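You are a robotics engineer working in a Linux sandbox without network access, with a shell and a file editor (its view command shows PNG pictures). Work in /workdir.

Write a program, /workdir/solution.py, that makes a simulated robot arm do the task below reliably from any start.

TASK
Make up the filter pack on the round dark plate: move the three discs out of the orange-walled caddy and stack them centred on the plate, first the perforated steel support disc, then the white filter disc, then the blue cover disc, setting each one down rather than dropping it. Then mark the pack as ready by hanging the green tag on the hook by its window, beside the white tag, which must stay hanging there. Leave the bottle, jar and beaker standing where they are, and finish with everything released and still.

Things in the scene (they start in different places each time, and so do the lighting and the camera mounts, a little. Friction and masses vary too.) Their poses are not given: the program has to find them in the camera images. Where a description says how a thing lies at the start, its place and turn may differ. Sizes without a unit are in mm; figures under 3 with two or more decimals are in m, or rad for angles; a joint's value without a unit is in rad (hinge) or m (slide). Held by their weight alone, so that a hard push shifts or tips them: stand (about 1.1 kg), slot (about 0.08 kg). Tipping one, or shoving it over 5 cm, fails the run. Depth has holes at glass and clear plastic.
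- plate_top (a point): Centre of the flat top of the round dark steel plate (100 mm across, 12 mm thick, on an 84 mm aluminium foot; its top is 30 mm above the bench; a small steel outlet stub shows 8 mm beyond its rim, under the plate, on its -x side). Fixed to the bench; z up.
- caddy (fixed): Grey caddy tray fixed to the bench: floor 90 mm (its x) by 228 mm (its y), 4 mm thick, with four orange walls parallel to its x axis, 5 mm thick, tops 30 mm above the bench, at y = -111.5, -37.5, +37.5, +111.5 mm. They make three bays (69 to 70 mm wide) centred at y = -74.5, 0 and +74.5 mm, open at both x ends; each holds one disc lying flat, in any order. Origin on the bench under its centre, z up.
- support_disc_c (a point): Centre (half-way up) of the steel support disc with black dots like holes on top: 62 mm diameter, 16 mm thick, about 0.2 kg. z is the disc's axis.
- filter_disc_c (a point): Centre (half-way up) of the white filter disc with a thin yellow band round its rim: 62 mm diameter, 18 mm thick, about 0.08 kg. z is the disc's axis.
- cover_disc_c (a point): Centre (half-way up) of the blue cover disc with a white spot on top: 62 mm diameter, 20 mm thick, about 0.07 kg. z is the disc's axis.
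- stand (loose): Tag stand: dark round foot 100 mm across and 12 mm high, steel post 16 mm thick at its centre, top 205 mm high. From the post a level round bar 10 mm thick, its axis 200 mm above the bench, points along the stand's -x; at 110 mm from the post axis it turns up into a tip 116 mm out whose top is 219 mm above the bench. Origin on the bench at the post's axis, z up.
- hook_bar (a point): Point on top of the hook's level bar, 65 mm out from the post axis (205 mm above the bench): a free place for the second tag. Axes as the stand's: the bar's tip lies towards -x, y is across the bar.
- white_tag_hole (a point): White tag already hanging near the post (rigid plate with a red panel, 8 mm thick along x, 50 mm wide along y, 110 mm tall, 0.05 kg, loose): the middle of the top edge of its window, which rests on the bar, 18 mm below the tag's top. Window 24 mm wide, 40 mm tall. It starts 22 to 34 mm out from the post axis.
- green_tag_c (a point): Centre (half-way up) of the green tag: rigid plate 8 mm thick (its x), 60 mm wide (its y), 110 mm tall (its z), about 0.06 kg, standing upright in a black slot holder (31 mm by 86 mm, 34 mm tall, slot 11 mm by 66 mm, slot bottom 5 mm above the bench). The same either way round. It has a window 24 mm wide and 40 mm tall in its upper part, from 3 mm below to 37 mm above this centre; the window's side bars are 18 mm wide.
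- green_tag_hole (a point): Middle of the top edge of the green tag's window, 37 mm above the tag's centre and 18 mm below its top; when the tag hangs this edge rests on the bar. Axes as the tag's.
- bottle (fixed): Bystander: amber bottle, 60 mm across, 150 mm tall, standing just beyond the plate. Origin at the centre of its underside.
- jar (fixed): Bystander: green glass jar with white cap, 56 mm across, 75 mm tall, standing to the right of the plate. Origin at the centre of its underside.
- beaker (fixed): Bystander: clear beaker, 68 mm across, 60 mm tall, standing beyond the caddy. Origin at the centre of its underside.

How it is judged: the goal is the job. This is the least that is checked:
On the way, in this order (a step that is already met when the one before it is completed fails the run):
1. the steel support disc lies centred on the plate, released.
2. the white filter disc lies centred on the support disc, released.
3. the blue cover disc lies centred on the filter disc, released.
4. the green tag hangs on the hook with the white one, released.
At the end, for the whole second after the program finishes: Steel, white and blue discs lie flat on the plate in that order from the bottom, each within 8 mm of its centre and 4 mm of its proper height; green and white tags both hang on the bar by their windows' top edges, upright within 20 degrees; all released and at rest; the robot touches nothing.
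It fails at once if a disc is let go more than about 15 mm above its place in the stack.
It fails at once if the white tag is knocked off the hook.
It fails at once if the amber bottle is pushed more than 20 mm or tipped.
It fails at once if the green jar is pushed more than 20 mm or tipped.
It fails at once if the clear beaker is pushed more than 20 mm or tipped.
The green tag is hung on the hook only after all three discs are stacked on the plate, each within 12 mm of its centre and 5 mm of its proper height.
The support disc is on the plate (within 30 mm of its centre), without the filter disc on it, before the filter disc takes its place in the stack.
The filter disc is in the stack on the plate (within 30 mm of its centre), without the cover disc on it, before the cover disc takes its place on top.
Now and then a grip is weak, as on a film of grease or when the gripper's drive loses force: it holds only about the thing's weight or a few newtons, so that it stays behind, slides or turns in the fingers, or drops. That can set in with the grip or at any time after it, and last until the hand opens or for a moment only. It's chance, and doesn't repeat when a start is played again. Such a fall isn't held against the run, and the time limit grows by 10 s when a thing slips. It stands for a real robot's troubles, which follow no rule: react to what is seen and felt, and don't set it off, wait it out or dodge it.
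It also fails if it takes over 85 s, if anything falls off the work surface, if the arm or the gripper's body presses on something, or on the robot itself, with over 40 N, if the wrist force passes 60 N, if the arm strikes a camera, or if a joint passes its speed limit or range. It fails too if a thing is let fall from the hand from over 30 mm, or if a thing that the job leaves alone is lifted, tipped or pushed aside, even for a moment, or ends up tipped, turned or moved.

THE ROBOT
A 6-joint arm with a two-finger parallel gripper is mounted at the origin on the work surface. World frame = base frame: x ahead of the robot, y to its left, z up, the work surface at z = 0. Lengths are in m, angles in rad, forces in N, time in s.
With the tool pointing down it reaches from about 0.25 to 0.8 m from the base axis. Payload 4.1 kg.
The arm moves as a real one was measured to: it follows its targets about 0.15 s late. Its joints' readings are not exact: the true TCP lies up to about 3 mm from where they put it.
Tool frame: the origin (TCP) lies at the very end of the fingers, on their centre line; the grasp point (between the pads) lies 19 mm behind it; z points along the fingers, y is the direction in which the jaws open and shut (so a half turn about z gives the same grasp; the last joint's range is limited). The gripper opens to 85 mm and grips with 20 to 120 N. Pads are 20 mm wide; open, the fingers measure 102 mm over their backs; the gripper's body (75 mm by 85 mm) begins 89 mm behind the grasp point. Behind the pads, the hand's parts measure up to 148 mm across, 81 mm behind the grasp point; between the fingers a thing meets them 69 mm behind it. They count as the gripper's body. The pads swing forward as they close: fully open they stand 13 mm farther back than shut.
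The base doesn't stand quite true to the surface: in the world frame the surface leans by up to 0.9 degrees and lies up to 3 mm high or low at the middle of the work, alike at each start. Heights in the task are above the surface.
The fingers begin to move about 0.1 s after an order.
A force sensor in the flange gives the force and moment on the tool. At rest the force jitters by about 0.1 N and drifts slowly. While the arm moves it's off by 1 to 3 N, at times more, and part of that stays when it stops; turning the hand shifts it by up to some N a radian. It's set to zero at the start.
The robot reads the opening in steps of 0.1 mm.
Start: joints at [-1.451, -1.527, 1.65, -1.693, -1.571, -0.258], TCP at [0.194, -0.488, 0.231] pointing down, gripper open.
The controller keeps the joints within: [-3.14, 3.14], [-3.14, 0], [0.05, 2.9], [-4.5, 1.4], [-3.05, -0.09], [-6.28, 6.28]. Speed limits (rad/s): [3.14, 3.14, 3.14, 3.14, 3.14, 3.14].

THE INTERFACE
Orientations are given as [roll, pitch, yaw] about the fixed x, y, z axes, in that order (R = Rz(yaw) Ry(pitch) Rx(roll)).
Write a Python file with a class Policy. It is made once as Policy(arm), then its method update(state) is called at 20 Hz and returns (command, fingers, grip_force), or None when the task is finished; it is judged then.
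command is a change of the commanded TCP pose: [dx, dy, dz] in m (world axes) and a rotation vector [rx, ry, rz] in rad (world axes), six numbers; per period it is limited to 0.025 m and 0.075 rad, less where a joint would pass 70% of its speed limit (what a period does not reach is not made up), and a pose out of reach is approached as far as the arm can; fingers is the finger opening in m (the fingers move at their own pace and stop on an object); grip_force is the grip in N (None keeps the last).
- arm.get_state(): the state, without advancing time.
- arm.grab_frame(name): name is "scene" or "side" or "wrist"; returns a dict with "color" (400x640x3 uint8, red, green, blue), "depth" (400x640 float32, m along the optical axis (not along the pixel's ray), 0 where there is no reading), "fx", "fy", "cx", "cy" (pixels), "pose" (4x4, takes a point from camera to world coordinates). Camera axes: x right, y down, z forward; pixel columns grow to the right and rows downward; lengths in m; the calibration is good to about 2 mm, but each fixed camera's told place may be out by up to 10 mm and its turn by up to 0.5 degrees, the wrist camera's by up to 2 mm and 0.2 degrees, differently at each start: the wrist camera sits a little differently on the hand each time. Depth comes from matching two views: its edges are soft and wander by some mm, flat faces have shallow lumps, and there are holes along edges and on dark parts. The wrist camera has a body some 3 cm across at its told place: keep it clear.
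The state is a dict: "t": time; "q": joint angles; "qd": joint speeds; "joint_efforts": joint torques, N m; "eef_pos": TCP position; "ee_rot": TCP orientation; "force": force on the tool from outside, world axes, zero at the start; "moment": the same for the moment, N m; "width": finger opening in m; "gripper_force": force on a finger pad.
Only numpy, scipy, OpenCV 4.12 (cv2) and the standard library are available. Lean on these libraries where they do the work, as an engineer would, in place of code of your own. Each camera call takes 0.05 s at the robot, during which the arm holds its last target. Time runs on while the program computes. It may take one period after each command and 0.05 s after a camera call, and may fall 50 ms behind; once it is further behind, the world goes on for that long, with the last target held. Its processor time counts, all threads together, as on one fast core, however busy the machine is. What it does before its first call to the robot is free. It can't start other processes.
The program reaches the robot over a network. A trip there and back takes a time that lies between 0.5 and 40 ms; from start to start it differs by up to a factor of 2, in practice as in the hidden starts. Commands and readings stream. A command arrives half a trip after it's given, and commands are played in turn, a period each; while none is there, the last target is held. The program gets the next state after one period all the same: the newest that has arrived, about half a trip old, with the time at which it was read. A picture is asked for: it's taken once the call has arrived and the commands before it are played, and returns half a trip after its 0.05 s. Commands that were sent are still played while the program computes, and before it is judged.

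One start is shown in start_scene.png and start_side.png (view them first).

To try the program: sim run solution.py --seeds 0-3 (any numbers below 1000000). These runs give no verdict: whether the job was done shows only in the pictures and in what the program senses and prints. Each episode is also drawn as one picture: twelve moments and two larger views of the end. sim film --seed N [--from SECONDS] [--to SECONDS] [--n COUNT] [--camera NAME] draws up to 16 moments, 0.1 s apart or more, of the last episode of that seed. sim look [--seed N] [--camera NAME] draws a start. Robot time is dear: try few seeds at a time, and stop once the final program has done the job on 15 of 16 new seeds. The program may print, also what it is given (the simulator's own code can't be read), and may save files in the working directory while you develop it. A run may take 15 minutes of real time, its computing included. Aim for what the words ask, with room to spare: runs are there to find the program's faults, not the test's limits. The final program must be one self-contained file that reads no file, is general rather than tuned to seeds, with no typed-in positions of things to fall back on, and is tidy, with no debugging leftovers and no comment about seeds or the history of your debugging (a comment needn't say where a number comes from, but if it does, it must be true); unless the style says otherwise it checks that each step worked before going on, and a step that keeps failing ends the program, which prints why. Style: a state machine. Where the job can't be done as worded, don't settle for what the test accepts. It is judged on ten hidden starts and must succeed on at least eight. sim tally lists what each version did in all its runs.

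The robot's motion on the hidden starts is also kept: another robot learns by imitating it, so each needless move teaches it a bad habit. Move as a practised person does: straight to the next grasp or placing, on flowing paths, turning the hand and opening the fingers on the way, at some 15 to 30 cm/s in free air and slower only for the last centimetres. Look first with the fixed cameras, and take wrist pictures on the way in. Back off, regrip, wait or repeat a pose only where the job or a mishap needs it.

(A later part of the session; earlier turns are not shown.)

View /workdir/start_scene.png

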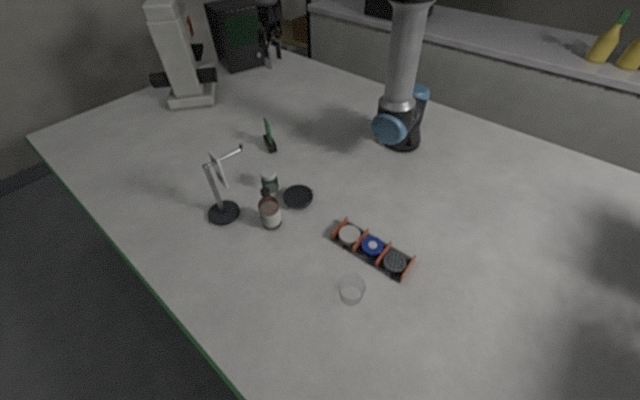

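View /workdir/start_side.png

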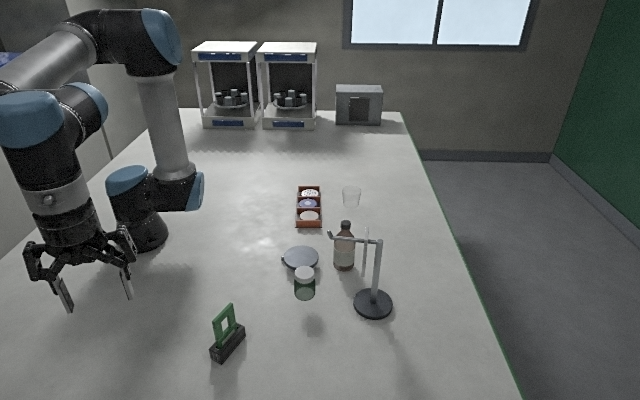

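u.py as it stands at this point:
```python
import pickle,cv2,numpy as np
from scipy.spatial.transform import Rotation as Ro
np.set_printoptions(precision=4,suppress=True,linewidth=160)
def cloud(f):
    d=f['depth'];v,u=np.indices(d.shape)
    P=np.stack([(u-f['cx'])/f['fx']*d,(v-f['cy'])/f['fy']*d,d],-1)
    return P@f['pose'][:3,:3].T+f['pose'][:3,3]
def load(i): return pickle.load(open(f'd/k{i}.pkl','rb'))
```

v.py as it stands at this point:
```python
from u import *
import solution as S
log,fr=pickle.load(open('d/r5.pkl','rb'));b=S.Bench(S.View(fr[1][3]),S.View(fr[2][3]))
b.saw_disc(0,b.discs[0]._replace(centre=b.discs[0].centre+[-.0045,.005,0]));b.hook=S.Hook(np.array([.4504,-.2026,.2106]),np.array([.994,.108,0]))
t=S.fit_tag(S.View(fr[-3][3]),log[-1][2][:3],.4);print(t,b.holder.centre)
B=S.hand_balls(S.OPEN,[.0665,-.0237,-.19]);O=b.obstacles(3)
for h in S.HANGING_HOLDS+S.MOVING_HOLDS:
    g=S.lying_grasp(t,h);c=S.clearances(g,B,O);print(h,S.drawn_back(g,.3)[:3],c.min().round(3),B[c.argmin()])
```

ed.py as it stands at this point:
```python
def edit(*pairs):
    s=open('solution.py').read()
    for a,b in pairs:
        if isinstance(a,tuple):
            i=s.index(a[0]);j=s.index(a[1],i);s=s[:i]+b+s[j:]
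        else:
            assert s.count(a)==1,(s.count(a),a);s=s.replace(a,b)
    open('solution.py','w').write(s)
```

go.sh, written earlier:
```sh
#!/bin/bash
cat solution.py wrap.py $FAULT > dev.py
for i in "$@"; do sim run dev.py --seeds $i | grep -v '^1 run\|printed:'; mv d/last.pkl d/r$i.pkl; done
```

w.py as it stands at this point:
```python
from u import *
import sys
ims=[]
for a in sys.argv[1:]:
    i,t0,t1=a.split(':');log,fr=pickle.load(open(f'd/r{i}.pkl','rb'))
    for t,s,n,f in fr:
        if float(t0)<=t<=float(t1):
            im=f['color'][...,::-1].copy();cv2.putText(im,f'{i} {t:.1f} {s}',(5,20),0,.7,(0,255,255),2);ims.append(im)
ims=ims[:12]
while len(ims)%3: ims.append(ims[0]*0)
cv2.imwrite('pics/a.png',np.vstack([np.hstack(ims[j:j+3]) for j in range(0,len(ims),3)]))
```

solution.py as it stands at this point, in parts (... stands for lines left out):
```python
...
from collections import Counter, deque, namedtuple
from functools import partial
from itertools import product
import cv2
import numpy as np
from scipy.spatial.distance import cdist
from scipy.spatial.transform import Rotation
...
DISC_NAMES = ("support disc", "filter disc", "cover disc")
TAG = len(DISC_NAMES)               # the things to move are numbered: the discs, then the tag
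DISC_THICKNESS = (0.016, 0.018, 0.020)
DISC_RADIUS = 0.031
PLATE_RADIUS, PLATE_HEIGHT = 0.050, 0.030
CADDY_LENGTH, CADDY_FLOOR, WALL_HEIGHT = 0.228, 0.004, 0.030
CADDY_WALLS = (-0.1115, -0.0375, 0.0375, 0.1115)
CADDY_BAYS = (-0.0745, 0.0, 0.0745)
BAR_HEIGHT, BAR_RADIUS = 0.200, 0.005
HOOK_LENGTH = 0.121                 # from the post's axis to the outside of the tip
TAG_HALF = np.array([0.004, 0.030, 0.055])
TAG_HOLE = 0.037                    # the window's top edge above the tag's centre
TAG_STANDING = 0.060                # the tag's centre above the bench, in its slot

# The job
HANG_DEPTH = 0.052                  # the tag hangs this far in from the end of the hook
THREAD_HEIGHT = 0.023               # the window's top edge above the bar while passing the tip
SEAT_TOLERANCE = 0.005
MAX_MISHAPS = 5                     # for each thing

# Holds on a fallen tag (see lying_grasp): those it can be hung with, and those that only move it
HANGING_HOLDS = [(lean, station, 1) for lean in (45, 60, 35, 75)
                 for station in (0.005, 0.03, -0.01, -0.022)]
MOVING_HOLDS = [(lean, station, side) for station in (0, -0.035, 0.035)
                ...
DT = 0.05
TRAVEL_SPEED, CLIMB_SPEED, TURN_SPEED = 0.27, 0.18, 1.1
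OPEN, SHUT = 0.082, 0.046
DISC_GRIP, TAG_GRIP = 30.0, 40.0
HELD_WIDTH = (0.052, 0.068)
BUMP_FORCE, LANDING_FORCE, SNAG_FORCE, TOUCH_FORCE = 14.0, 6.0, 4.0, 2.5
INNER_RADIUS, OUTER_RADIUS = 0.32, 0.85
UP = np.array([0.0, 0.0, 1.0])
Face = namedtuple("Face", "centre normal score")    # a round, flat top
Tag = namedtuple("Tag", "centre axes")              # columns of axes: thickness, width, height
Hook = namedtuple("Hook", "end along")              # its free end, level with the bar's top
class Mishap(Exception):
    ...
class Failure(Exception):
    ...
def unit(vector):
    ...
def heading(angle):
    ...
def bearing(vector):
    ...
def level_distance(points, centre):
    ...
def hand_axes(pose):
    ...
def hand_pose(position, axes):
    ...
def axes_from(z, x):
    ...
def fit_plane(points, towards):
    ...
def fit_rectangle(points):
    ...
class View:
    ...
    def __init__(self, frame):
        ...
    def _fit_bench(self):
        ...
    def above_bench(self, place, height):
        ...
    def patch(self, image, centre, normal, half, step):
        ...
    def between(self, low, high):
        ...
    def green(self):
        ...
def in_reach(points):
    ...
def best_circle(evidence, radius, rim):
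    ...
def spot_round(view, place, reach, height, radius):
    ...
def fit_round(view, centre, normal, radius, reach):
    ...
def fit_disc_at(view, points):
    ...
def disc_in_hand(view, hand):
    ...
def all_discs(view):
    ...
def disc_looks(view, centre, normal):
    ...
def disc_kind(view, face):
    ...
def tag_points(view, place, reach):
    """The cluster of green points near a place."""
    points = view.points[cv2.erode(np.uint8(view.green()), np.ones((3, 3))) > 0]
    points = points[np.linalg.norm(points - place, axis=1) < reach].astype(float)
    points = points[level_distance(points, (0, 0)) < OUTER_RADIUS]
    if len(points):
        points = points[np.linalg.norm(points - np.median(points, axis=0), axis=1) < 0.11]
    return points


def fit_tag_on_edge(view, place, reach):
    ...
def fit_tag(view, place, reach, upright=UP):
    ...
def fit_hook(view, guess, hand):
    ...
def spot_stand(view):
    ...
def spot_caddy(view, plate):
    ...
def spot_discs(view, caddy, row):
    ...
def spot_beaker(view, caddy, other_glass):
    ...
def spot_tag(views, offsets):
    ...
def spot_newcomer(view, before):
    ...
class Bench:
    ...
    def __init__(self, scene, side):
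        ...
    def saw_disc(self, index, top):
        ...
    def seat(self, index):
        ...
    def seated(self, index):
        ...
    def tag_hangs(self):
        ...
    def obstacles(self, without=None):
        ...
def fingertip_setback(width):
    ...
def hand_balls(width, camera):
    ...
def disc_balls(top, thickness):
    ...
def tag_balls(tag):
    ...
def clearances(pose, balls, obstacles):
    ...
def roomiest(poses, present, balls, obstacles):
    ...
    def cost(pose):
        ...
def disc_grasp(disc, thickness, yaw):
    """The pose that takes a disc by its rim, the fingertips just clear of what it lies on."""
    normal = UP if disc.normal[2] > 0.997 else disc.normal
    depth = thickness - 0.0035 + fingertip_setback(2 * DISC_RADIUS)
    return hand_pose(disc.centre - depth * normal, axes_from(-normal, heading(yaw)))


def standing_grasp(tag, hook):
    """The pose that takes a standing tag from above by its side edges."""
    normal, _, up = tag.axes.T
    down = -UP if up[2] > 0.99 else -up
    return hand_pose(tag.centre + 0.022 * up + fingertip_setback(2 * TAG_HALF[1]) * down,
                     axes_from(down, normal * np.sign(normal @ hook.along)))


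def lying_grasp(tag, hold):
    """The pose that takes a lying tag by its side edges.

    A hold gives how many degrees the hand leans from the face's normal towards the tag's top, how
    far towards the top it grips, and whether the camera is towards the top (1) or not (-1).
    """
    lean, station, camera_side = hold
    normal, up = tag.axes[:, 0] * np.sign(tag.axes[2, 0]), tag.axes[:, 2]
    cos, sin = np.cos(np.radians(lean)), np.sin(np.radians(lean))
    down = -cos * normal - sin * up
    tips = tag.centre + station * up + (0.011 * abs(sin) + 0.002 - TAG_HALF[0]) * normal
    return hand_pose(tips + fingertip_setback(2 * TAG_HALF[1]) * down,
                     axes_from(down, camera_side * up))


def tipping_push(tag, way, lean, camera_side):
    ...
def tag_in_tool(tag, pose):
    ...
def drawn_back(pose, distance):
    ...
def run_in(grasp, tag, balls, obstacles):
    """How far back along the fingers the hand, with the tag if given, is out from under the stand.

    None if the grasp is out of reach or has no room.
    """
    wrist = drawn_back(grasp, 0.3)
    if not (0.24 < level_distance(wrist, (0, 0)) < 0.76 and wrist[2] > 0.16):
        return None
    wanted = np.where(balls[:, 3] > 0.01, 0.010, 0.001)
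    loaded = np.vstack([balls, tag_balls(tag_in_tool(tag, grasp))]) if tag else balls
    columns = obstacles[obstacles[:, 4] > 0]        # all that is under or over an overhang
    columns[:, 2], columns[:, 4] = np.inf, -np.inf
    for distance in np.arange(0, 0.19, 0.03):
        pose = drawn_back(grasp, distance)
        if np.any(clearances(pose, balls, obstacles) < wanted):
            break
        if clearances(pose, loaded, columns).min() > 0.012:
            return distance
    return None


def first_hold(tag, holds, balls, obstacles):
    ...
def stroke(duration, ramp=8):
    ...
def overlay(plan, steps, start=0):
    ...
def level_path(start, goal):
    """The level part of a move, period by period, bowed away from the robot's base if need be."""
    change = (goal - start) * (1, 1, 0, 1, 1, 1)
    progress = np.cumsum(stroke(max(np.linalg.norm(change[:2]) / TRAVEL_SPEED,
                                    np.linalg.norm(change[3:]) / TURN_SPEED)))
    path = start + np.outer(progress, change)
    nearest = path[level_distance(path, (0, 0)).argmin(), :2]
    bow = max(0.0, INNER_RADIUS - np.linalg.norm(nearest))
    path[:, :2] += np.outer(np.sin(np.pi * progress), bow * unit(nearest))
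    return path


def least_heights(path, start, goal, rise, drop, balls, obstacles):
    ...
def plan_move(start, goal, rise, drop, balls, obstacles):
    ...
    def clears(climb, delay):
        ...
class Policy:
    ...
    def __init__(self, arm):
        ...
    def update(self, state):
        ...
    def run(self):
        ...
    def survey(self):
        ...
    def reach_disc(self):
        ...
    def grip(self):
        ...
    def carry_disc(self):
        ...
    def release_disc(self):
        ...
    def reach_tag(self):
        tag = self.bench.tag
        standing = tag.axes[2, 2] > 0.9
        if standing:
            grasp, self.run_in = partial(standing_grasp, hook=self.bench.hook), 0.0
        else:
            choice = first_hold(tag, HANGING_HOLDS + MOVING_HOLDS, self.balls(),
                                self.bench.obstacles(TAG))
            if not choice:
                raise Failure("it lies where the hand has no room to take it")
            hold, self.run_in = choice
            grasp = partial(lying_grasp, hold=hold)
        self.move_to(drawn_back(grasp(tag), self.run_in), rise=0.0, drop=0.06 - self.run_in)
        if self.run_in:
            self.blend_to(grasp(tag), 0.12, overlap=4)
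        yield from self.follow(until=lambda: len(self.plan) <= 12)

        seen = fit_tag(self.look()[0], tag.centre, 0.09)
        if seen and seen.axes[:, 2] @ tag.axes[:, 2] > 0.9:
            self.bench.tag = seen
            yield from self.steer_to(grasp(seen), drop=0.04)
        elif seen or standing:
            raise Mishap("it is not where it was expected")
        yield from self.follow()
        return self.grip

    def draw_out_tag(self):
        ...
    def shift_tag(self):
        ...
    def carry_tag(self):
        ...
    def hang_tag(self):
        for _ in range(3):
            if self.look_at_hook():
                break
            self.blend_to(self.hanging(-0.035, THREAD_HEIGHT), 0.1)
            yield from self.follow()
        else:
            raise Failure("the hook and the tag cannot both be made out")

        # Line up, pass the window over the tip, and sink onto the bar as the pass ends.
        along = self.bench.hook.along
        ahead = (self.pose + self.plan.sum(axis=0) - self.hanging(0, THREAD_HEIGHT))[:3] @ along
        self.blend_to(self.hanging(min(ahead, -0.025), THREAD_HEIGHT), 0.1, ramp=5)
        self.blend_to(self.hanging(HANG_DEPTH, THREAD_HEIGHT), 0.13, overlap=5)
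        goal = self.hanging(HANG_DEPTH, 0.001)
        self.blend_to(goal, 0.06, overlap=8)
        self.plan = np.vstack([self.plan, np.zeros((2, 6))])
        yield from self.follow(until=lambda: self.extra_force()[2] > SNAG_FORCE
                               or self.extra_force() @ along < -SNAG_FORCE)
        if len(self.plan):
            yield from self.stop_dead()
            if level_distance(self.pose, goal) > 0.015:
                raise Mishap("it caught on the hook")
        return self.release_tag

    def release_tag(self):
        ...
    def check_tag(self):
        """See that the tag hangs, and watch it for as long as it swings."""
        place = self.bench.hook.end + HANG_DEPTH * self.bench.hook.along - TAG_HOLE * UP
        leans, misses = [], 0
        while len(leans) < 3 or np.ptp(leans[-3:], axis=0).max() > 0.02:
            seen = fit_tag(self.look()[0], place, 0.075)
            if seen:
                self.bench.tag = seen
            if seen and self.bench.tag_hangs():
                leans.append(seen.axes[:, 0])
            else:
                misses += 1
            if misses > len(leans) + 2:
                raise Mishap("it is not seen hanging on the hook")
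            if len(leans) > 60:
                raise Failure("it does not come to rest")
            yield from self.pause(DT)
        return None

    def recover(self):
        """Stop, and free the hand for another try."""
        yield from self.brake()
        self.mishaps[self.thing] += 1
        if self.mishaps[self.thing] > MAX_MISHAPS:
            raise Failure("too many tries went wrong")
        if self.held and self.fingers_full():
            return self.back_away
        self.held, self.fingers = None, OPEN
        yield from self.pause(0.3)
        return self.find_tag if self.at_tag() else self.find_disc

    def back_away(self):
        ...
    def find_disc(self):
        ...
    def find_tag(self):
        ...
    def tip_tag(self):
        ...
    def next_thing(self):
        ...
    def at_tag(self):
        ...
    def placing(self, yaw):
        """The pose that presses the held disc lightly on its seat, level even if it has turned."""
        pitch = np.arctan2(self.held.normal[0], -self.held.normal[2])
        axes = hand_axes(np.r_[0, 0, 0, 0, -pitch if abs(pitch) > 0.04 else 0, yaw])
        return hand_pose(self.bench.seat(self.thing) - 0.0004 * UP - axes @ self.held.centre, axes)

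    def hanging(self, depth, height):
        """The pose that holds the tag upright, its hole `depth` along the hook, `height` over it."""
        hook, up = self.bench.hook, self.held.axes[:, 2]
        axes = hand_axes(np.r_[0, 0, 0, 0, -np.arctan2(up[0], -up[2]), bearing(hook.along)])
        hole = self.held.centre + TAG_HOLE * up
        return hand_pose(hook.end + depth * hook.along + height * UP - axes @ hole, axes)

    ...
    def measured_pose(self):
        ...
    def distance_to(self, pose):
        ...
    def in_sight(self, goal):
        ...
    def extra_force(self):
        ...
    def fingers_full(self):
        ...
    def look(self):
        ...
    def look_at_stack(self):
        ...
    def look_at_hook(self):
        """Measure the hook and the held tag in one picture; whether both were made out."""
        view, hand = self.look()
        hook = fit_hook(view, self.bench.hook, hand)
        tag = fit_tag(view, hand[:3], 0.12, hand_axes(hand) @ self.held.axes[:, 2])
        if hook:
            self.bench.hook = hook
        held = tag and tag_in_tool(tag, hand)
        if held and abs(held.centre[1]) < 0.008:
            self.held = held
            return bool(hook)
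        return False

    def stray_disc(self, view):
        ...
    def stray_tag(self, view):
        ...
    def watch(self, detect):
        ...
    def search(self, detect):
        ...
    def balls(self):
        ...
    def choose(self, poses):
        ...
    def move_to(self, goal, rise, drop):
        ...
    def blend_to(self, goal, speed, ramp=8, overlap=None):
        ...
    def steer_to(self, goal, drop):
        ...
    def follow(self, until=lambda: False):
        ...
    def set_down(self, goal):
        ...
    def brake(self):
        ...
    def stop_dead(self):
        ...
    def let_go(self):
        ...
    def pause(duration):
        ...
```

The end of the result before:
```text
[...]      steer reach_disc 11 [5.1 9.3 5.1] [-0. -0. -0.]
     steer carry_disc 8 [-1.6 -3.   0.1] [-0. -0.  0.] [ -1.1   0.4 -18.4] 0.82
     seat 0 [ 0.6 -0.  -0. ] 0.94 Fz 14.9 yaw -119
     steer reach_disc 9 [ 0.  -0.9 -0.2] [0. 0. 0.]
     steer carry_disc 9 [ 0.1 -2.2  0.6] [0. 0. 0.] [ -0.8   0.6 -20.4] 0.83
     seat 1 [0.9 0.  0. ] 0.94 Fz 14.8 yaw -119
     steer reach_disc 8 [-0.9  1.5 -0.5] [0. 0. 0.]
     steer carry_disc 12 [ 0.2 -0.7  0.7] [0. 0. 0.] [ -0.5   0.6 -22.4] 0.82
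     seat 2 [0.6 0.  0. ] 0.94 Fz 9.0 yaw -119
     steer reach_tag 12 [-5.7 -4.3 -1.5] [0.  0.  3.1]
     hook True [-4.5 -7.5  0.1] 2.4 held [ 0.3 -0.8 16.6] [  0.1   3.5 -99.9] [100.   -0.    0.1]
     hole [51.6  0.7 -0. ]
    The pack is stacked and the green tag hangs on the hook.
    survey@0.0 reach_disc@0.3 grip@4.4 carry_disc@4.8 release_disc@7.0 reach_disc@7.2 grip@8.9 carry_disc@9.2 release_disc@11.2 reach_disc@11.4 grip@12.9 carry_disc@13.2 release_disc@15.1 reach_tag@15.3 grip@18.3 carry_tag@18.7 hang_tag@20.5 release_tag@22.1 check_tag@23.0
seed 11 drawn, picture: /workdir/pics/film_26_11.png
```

```bash
cd /workdir; python3 w.py 8:20:27.2 10:21:22; cat > v.py <<'E'
from u import *
import solution as S
np.set_printoptions(precision=2)
log,fr=pickle.load(open('d/r8.pkl','rb'))
for t,s,n,f in fr:
    if 18<t<26: g=S.fit_tag(S.View(f),f['pose'][:3,3]-[0,0,.2],.4);print(t,s,*((g.centre*1e3,g.axes[:,0],g.axes[:,2]) if g else ()))
for i in (5,8,9,10,11):
  log,fr=pickle.load(open(f'd/r{i}.pkl','rb'));o=[];c=None
  for t,s,n,f in fr:
    if s=='check_tag' and n=='wrist':
        V=S.View(f)
        if c is None: c=S.fit_tag(V,log[-1][2][:3],.15).centre;nn=S.unit(V.eye-c)
        P,_=V.patch(np.float32(V.green()),c,nn,.05,.0005);M=cv2.moments(np.nan_to_num(P));o.append(np.array([M['m10'],M['m01']])/M['m00']*.5)
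  print(i,*o)
  F=np.array([l[1]['force'] for l in log]);k=[j for j,l in enumerate(log) if l[0]=='hang_tag'];E=np.array([F[j]-np.median(F[j-19:j+1],0) for j in k]);print('   ',E.min(0),E.max(0))
  qd=np.abs([l[1]['qd'] for l in log]);j=qd.max(1).argmax();print('   ',log[j][0],qd[j])
E
python3 v.py
```

View /workdir/pics/a.png

```text
18.45 reach_tag [ 451.22 -275.69   66.21] [ 0.93 -0.38  0.  ] [0.01 0.03 1.  ]
20.6833 find_tag [ 451.3  -273.48   76.8 ] [ 0.93 -0.38  0.01] [-0.01 -0.01  1.  ]
20.8083 find_tag [ 451.79 -272.66   71.82] [ 0.93 -0.38  0.  ] [-0.02 -0.05  1.  ]
20.9333 find_tag [ 451.97 -272.61   66.31] [ 0.93 -0.38  0.01] [-0.02 -0.03  1.  ]
21.0583 find_tag [ 451.48 -273.09   72.81] [ 0.92 -0.39  0.  ] [-0.02 -0.05  1.  ]
21.1833 find_tag [ 451.46 -273.44   66.87] [ 0.92 -0.38  0.01] [-0.01 -0.01  1.  ]
21.3167 find_tag [ 451.17 -273.77   85.42] [ 0.92 -0.38  0.01] [-0.02 -0.03  1.  ]
21.4417 find_tag [ 451.59 -273.     78.78] [ 0.92 -0.39  0.  ] [-0.02 -0.05  1.  ]
21.5667 find_tag [ 451.57 -273.24   67.31] [ 0.92 -0.39  0.01] [-0.02 -0.03  1.  ]
21.6917 find_tag [ 451.82 -272.78   66.72] [ 0.93 -0.38  0.01] [-0.02 -0.03  1.  ]
22.5167 reach_tag
23.05 find_tag
23.175 find_tag
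24.2083 find_tag [ 451.79 -272.26   70.82] [ 0.92 -0.39  0.01] [-0.03 -0.05  1.  ]
24.3333 find_tag [ 451.49 -273.03   69.44] [ 0.92 -0.38  0.01] [-0.02 -0.03  1.  ]
25.1583 reach_tag [ 455.12 -265.32   67.23] [ 0.92 -0.39  0.01] [-0.07 -0.14  0.99]
5 [63.11 50.2 ] [62.39 50.46] [62.62 50.92] [62.46 50.64]
    [-2.29 -2.63 -4.01] [1.3  1.76 2.83]
    carry_tag [0.89 0.06 0.43 0.94 0.9  2.14]
8 [42.07 49.8 ] [42.12 49.39] [42.16 49.3 ]
    [-1.25 -1.43 -0.77] [1.06 0.74 1.59]
    reach_tag [0.49 0.04 0.34 0.38 0.   1.55]
9 [42.21 47.83] [42.22 48.04] [42.41 48.3 ]
    [-0.83 -0.83 -0.64] [1.28 0.75 1.07]
    reach_tag [0.32 0.02 0.02 0.01 0.   1.39]
10 [42.28 45.68] [42.76 45.93] [42.56 45.62]
    [-0.98 -0.45 -0.71] [0.95 1.43 1.12]
    reach_tag [0.43 0.01 0.28 0.28 0.   1.49]
11 [42.75 48.08] [42.89 48.09] [43.   47.97]
    [-1.07 -0.64 -0.64] [0.92 1.   0.64]
    reach_tag [0.63 0.12 0.08 0.04 0.   1.71]
```

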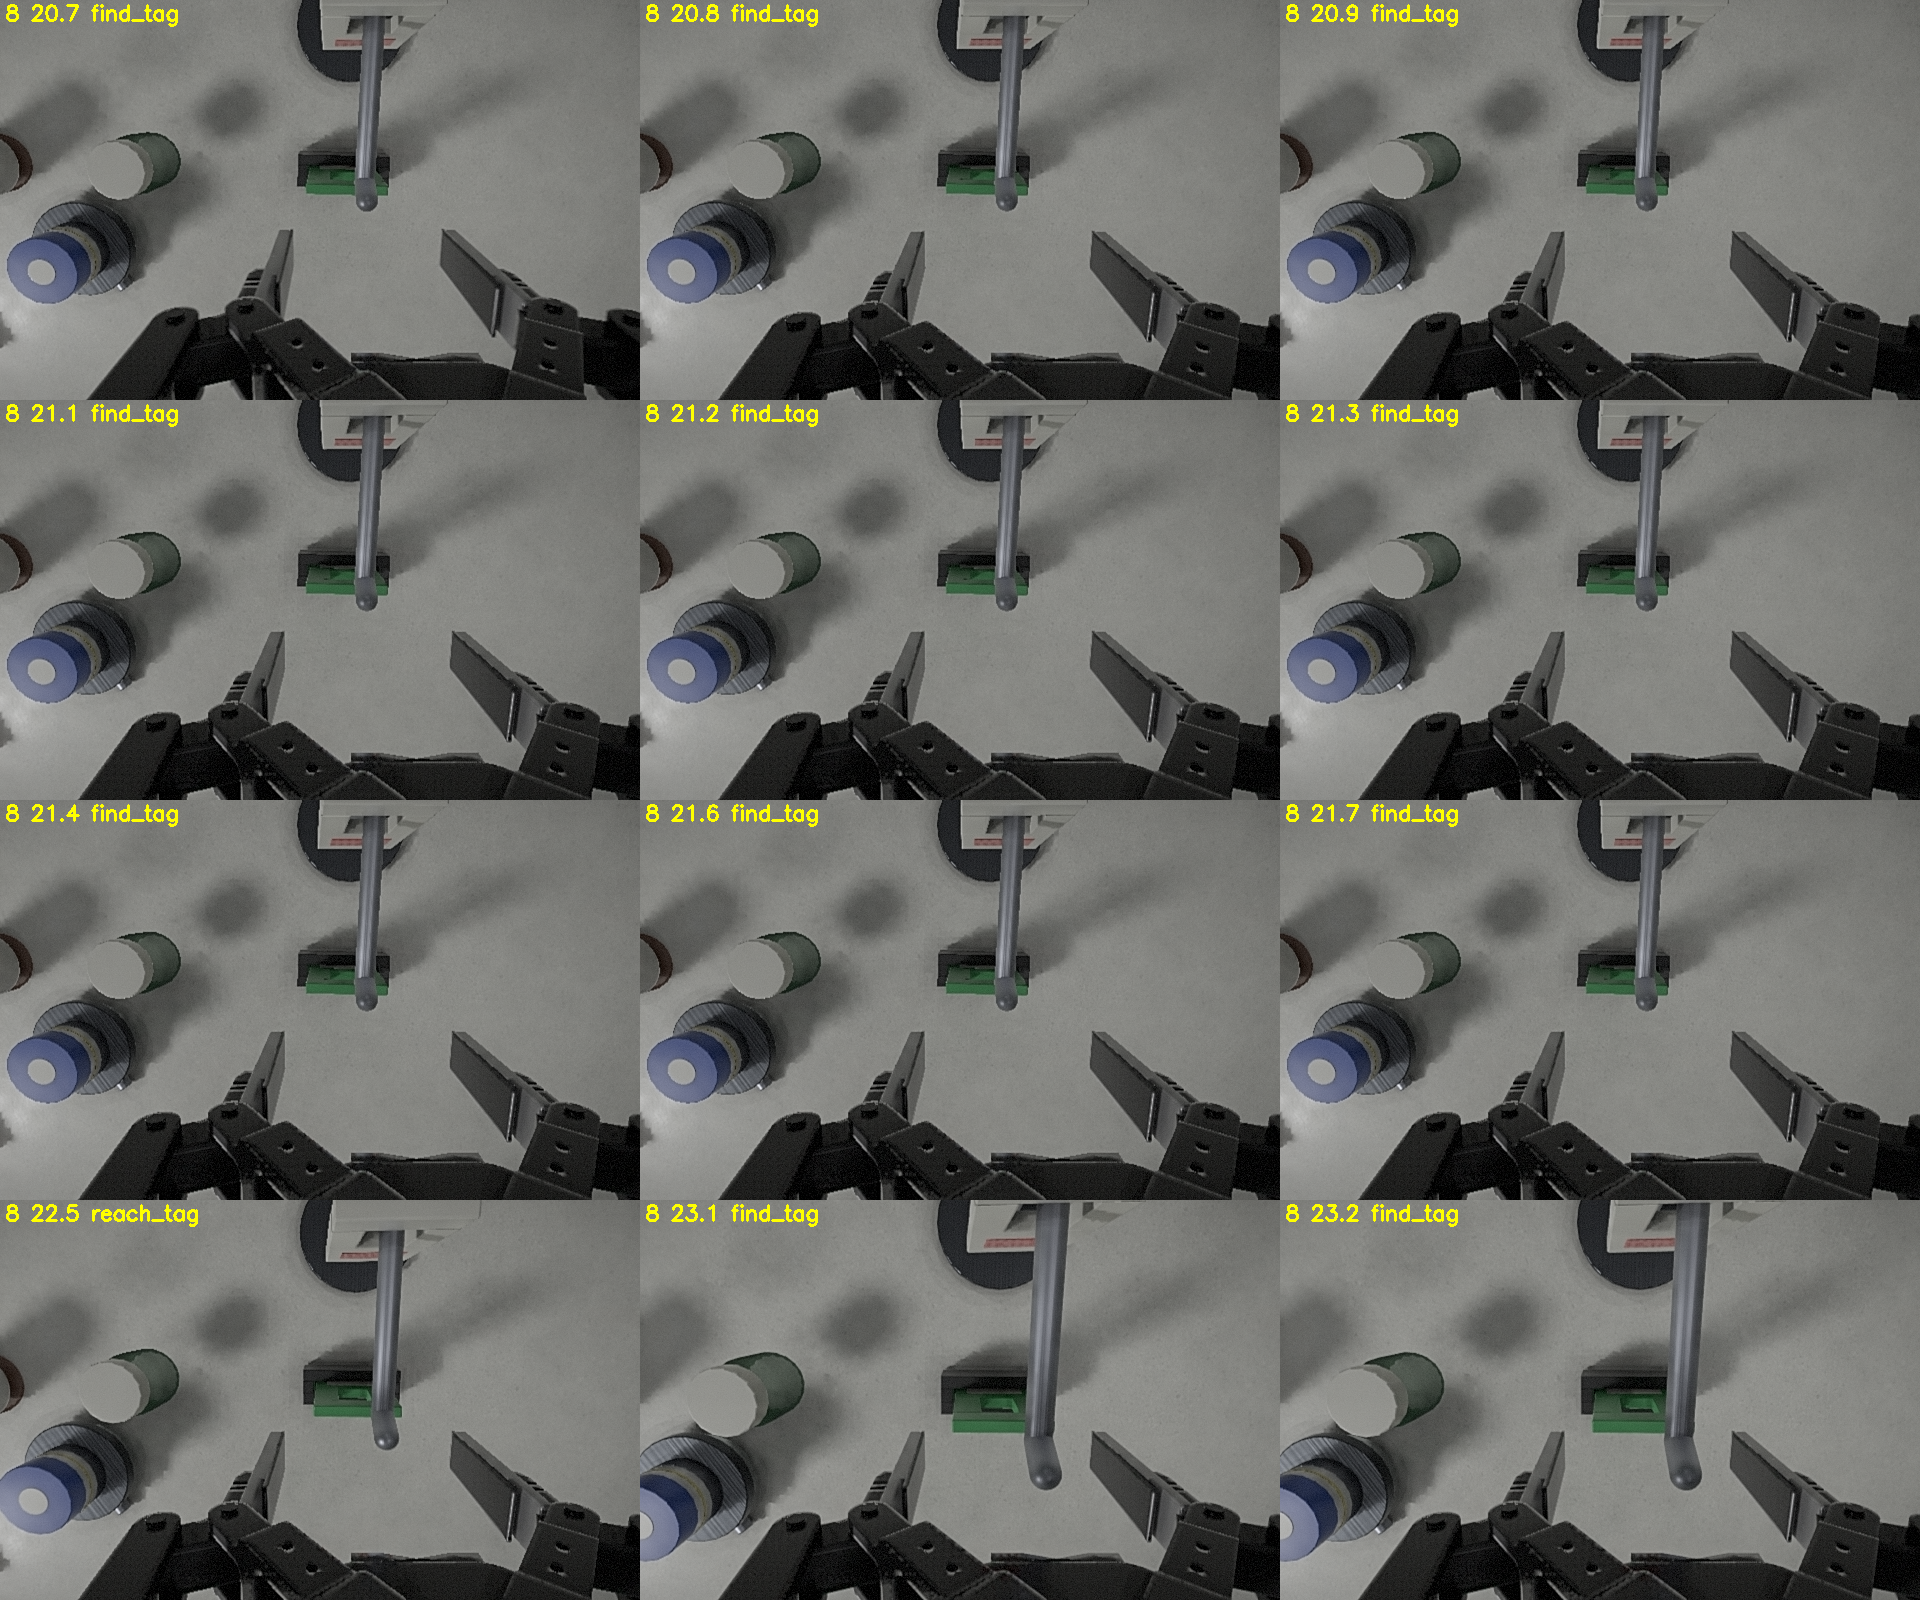

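```bash
cd /workdir; python3 - <<'E'
from ed import edit
edit(
(("def standing_grasp(","def lying_grasp"),'''def standing_grasp(tag, hook, lean=0.0):
    """The pose that takes a standing tag by its side edges, the hand leaning away from the hook."""
    normal, _, up = tag.axes.T
    axes = axes_from(-UP if up[2] > 0.99 else -up, normal * np.sign(normal @ hook.along))
    axes = axes @ Rotation.from_euler("y", lean).as_matrix()
    return hand_pose(tag.centre + 0.022 * up + fingertip_setback(2 * TAG_HALF[1]) * axes[:, 2], axes)


def overhang_columns(obstacles):
    """All the space under and over the hook and the white tag."""
    columns = obstacles[obstacles[:, 4] > 0]
    columns[:, 2], columns[:, 4] = np.inf, -np.inf
    return columns


def hook_in_the_way(grasp, obstacles):
    """Whether the hook would crowd an upright hand's body, or hide the tag from its camera."""
    body_and_sight = np.array([(0, 0, 0, 0.060), (0.045, -0.010, 0, 0.035)])
    return clearances(grasp, body_and_sight, overhang_columns(obstacles)).min() < 0


'''),
('''    columns = obstacles[obstacles[:, 4] > 0]        # all that is under or over an overhang
    columns[:, 2], columns[:, 4] = np.inf, -np.inf
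''',"    columns = overhang_columns(obstacles)\n"),
('''        tag = self.bench.tag
        standing = tag.axes[2, 2] > 0.9
        if standing:
            grasp, self.run_in = partial(standing_grasp, hook=self.bench.hook), 0.0
        else:
            choice = first_hold(tag, HANGING_HOLDS + MOVING_HOLDS, self.balls(),
                                self.bench.obstacles(TAG))
''','''        tag, hook, obstacles = self.bench.tag, self.bench.hook, self.bench.obstacles(TAG)
        standing = tag.axes[2, 2] > 0.9
        if standing:
            lean = CROWDED_LEAN if hook_in_the_way(standing_grasp(tag, hook), obstacles) else 0.0
            grasp, self.run_in = partial(standing_grasp, hook=hook, lean=lean), 0.0
        else:
            choice = first_hold(tag, HANGING_HOLDS + MOVING_HOLDS, self.balls(), obstacles)
'''),
("SEAT_TOLERANCE = ","CROWDED_LEAN = 0.66                 # enough for the wrist camera to see the tag's near face\nSEAT_TOLERANCE = "),
('''    """The cluster of green points near a place."""
    points = view.points[cv2.erode(np.uint8(view.green()), np.ones((3, 3))) > 0]
''','''    """The cluster of green points near a place, less those blurred with something in front."""
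    nearest = cv2.erode(np.fmin(view.depth, 1), np.ones((7, 7)))
    green = cv2.erode(np.uint8(view.green()), np.ones((3, 3))) > 0
    points = view.points[green & (view.depth - nearest < 0.035)]
'''),
('''    progress = np.cumsum(stroke(max(np.linalg.norm(change[:2]) / TRAVEL_SPEED,
                                    np.linalg.norm(change[3:]) / TURN_SPEED)))''',
'''    # Turning a leaning hand swings the whole arm, so that is done more slowly.
    turn = np.linalg.norm(change[3:]) * (1 + 0.25 * (abs(start[4]) + abs(goal[4])))
    progress = np.cumsum(stroke(max(np.linalg.norm(change[:2]) / TRAVEL_SPEED, turn / TURN_SPEED)))'''),
("presses the held disc lightly on its seat","puts the held disc on its seat"),
(" - 0.0004 * UP - axes"," - axes"),
("        axes = hand_axes(np.r_[0, 0, 0, 0, -np.arctan2(up[0], -up[2]), bearing(hook.along)])",
 "        roll = np.arctan(up[1] / up[2]) if abs(up[1]) > 0.08 else 0.0\n        axes = hand_axes(np.r_[0, 0, 0, roll, -np.arctan2(up[0], -up[2]), bearing(hook.along)])"),
("abs(held.centre[1]) < 0.008:","abs(held.centre[1] + TAG_HOLE * held.axes[1, 2]) < 0.008:"),
(("        along = self.bench.hook.along\n        ahead","        self.blend_to(self.hanging(min"),'''        along, at_tip = self.bench.hook.along, self.hanging(0, THREAD_HEIGHT)
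        ahead = (self.pose + self.plan.sum(axis=0) - at_tip)[:3] @ along
'''),
("        yield from self.follow(until=lambda: self.extra_force()[2] > SNAG_FORCE","        yield from self.follow(until=lambda: self.distance_to(at_tip) < 0.012)\n        yield from self.follow(until=lambda: self.extra_force()[2] > SNAG_FORCE"),
(("        leans, misses = [], 0","    def recover"),'''        sightings, misses = [], 0
        while len(sightings) < 3 or np.ptp(sightings[-3:], axis=0).max() > 0.003:
            seen = fit_tag(self.look()[0], place, 0.075)
            if seen:
                self.bench.tag = seen
            if seen and self.bench.tag_hangs():
                sightings.append(np.r_[seen.centre, 0.15 * seen.axes[:, 0]])
            else:
                misses += 1
            if misses > len(sightings) + 2:
                raise Mishap("it is not seen hanging on the hook")
            if len(sightings) > 60:
                raise Failure("it does not come to rest")
            yield from self.pause(DT)
        return None

'''),
)
E
./go.sh 8 4 | grep -v 'steer .*disc'; (cat fault.py; echo 'DROPS={3:[.1]}')>f.py; sed -i 's/+.22/+.45/' f.py; FAULT=f.py ./go.sh 12 | grep -v 'steer .*disc'
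```

View /workdir/pics/film_27_8.png

```text
seed 8: ran (25.74 s)
  peaks (forces smoothed over 0.04 s; joint_speed as a share of its limit): {'wrist_N': 15.16, 'joint_speed': 0.45}
     seat 0 [ 0.6  0.6 -0.1] 0.93 Fz 14.8 yaw -91
     seat 1 [-0.  -0.  -0.1] 0.94 Fz 15.0 yaw -91
     seat 2 [ 0.  -0.  -0.2] 0.93 Fz 13.0 yaw -91
     steer reach_tag 12 [ 2.1 -4.6 -4. ] [-0.  -0.   0.9]
     hook True [-2.3 -5.7 -4.3] 2.0 held [-13.3  -0.8  12.6] [ 61.6   0.  -78.8] [-78.8  -0.6 -61.6]
     hole [50.9  1.2 -1.1]
    The pack is stacked and the green tag hangs on the hook.
    survey@0.0 reach_disc@0.3 grip@3.9 carry_disc@4.2 release_disc@6.5 reach_disc@6.7 grip@9.0 carry_disc@9.3 release_disc@12.2 reach_disc@12.3 grip@14.4 carry_disc@14.8 release_disc@17.3 reach_tag@17.5 grip@20.0 carry_tag@20.4 hang_tag@21.4 release_tag@23.0 check_tag@23.9
seed 8 drawn, picture: /workdir/pics/film_27_8.png
seed 4: ran (26.86 s)
  peaks (forces smoothed over 0.04 s; joint_speed as a share of its limit): {'wrist_N': 24.9, 'joint_speed': 0.45}
     seat 0 [ 0.6 -0.  -0.2] 0.95 Fz 11.2 yaw -131
     seat 1 [ 0.  -0.  -0.1] 0.95 Fz 10.8 yaw -131
     seat 2 [1.5 0.6 0. ] 0.94 Fz 15.2 yaw -101
     steer reach_tag 12 [ 1.2 -3.5  0.4] [-0.  -0.   5.2]
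     hook True [ -1.6 -10.3   1.1] 4.5 held [  0.4 -11.2   9.5] [ -0.1  29.2 -95.6] [100.    0.8   0.1]
    23.6 s, green tag: it is not seen hanging on the hook
    Giving up in find_tag, at the green tag: it is nowhere to be seen lying so that it can be picked up
    survey@0.0 reach_disc@0.3 grip@4.0 carry_disc@4.3 release_disc@6.7 reach_disc@6.9 grip@8.4 carry_disc@8.8 release_disc@10.9 reach_disc@11.1 grip@13.2 carry_disc@13.5 release_disc@16.2 reach_tag@16.4 grip@19.1 carry_tag@19.5 hang_tag@20.4 release_tag@22.2 check_tag@23.1 recover@23.6 find_tag@24.0
seed 4 drawn, picture: /workdir/pics/film_28_4.png
seed 12: ran (47.34 s, 0.07 s of it while the program computed)
  peaks (forces smoothed over 0.04 s; joint_speed as a share of its limit): {'wrist_N': 20.38, 'joint_speed': 0.42}
     seat 0 [ 0.6 -0.  -0.2] 0.94 Fz 22.8 yaw -102
     seat 1 [ 0.9  0.6 -0.3] 0.93 Fz 21.9 yaw -87
     seat 2 [ 0.6  0.6 -0.5] 0.94 Fz 18.0 yaw -102
     steer reach_tag 12 [-6.3 -3.1 -1.3] [ 0.  -0.  -5.8]
      INJECT 3 23.4
    24.1 s, green tag: it slipped out of the fingers
     steer reach_tag 12 [ 0.2 -4.3 -1. ] [ 0.   0.  -0.2]
     hook True [-4.2 -2.4 -3. ] 2.3 held [ 0.1 -0.5 17. ] [   0.4   -0.  -100. ] [100.   -0.1   0.4]
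    28.8 s, green tag: it caught on the hook
     hook True [ 0.6 -0.   0.3] -0.3 held [ -8.1 -14.  -15.3] [ 30.   56.1 -77.1] [94.1 -4.  33.7]
    33.1 s, green tag: it is not seen hanging on the hook
     steer reach_tag 12 [ 1.  -2.8 -1.7] [-1.3  0.  -0.9]
     hook True [ 39.2 -38.9   0.5] 11.4 held [0.7 0.9 3.9] [ 70.6  -5.2 -70.6] [-70.7   1.7 -70.7]
     hole [50.6 -0.2 -1.7]
    The pack is stacked and the green tag hangs on the hook.
    survey@0.0 reach_disc@0.3 grip@4.1 carry_disc@4.4 release_disc@7.2 reach_disc@7.4 grip@9.8 carry_disc@10.1 release_disc@13.2 reach_disc@13.4 grip@16.0 carry_disc@16.4 release_disc@19.7 reach_tag@19.9 grip@22.9 carry_tag@23.2 recover@24.1 find_tag@24.5 reach_tag@24.8 grip@26.2 carry_tag@26.6 hang_tag@27.9 recover@28.8 back_away@28.8 hang_tag@29.7 release_tag@32.0 check_tag@32.9 recover@33.1 find_tag@33.5 reach_tag@33.7 grip@37.4 carry_tag@37.7 hang_tag@41.7 release_tag@44.4 check_tag@45.4
seed 12 drawn, picture: /workdir/pics/film_29_12.png
```

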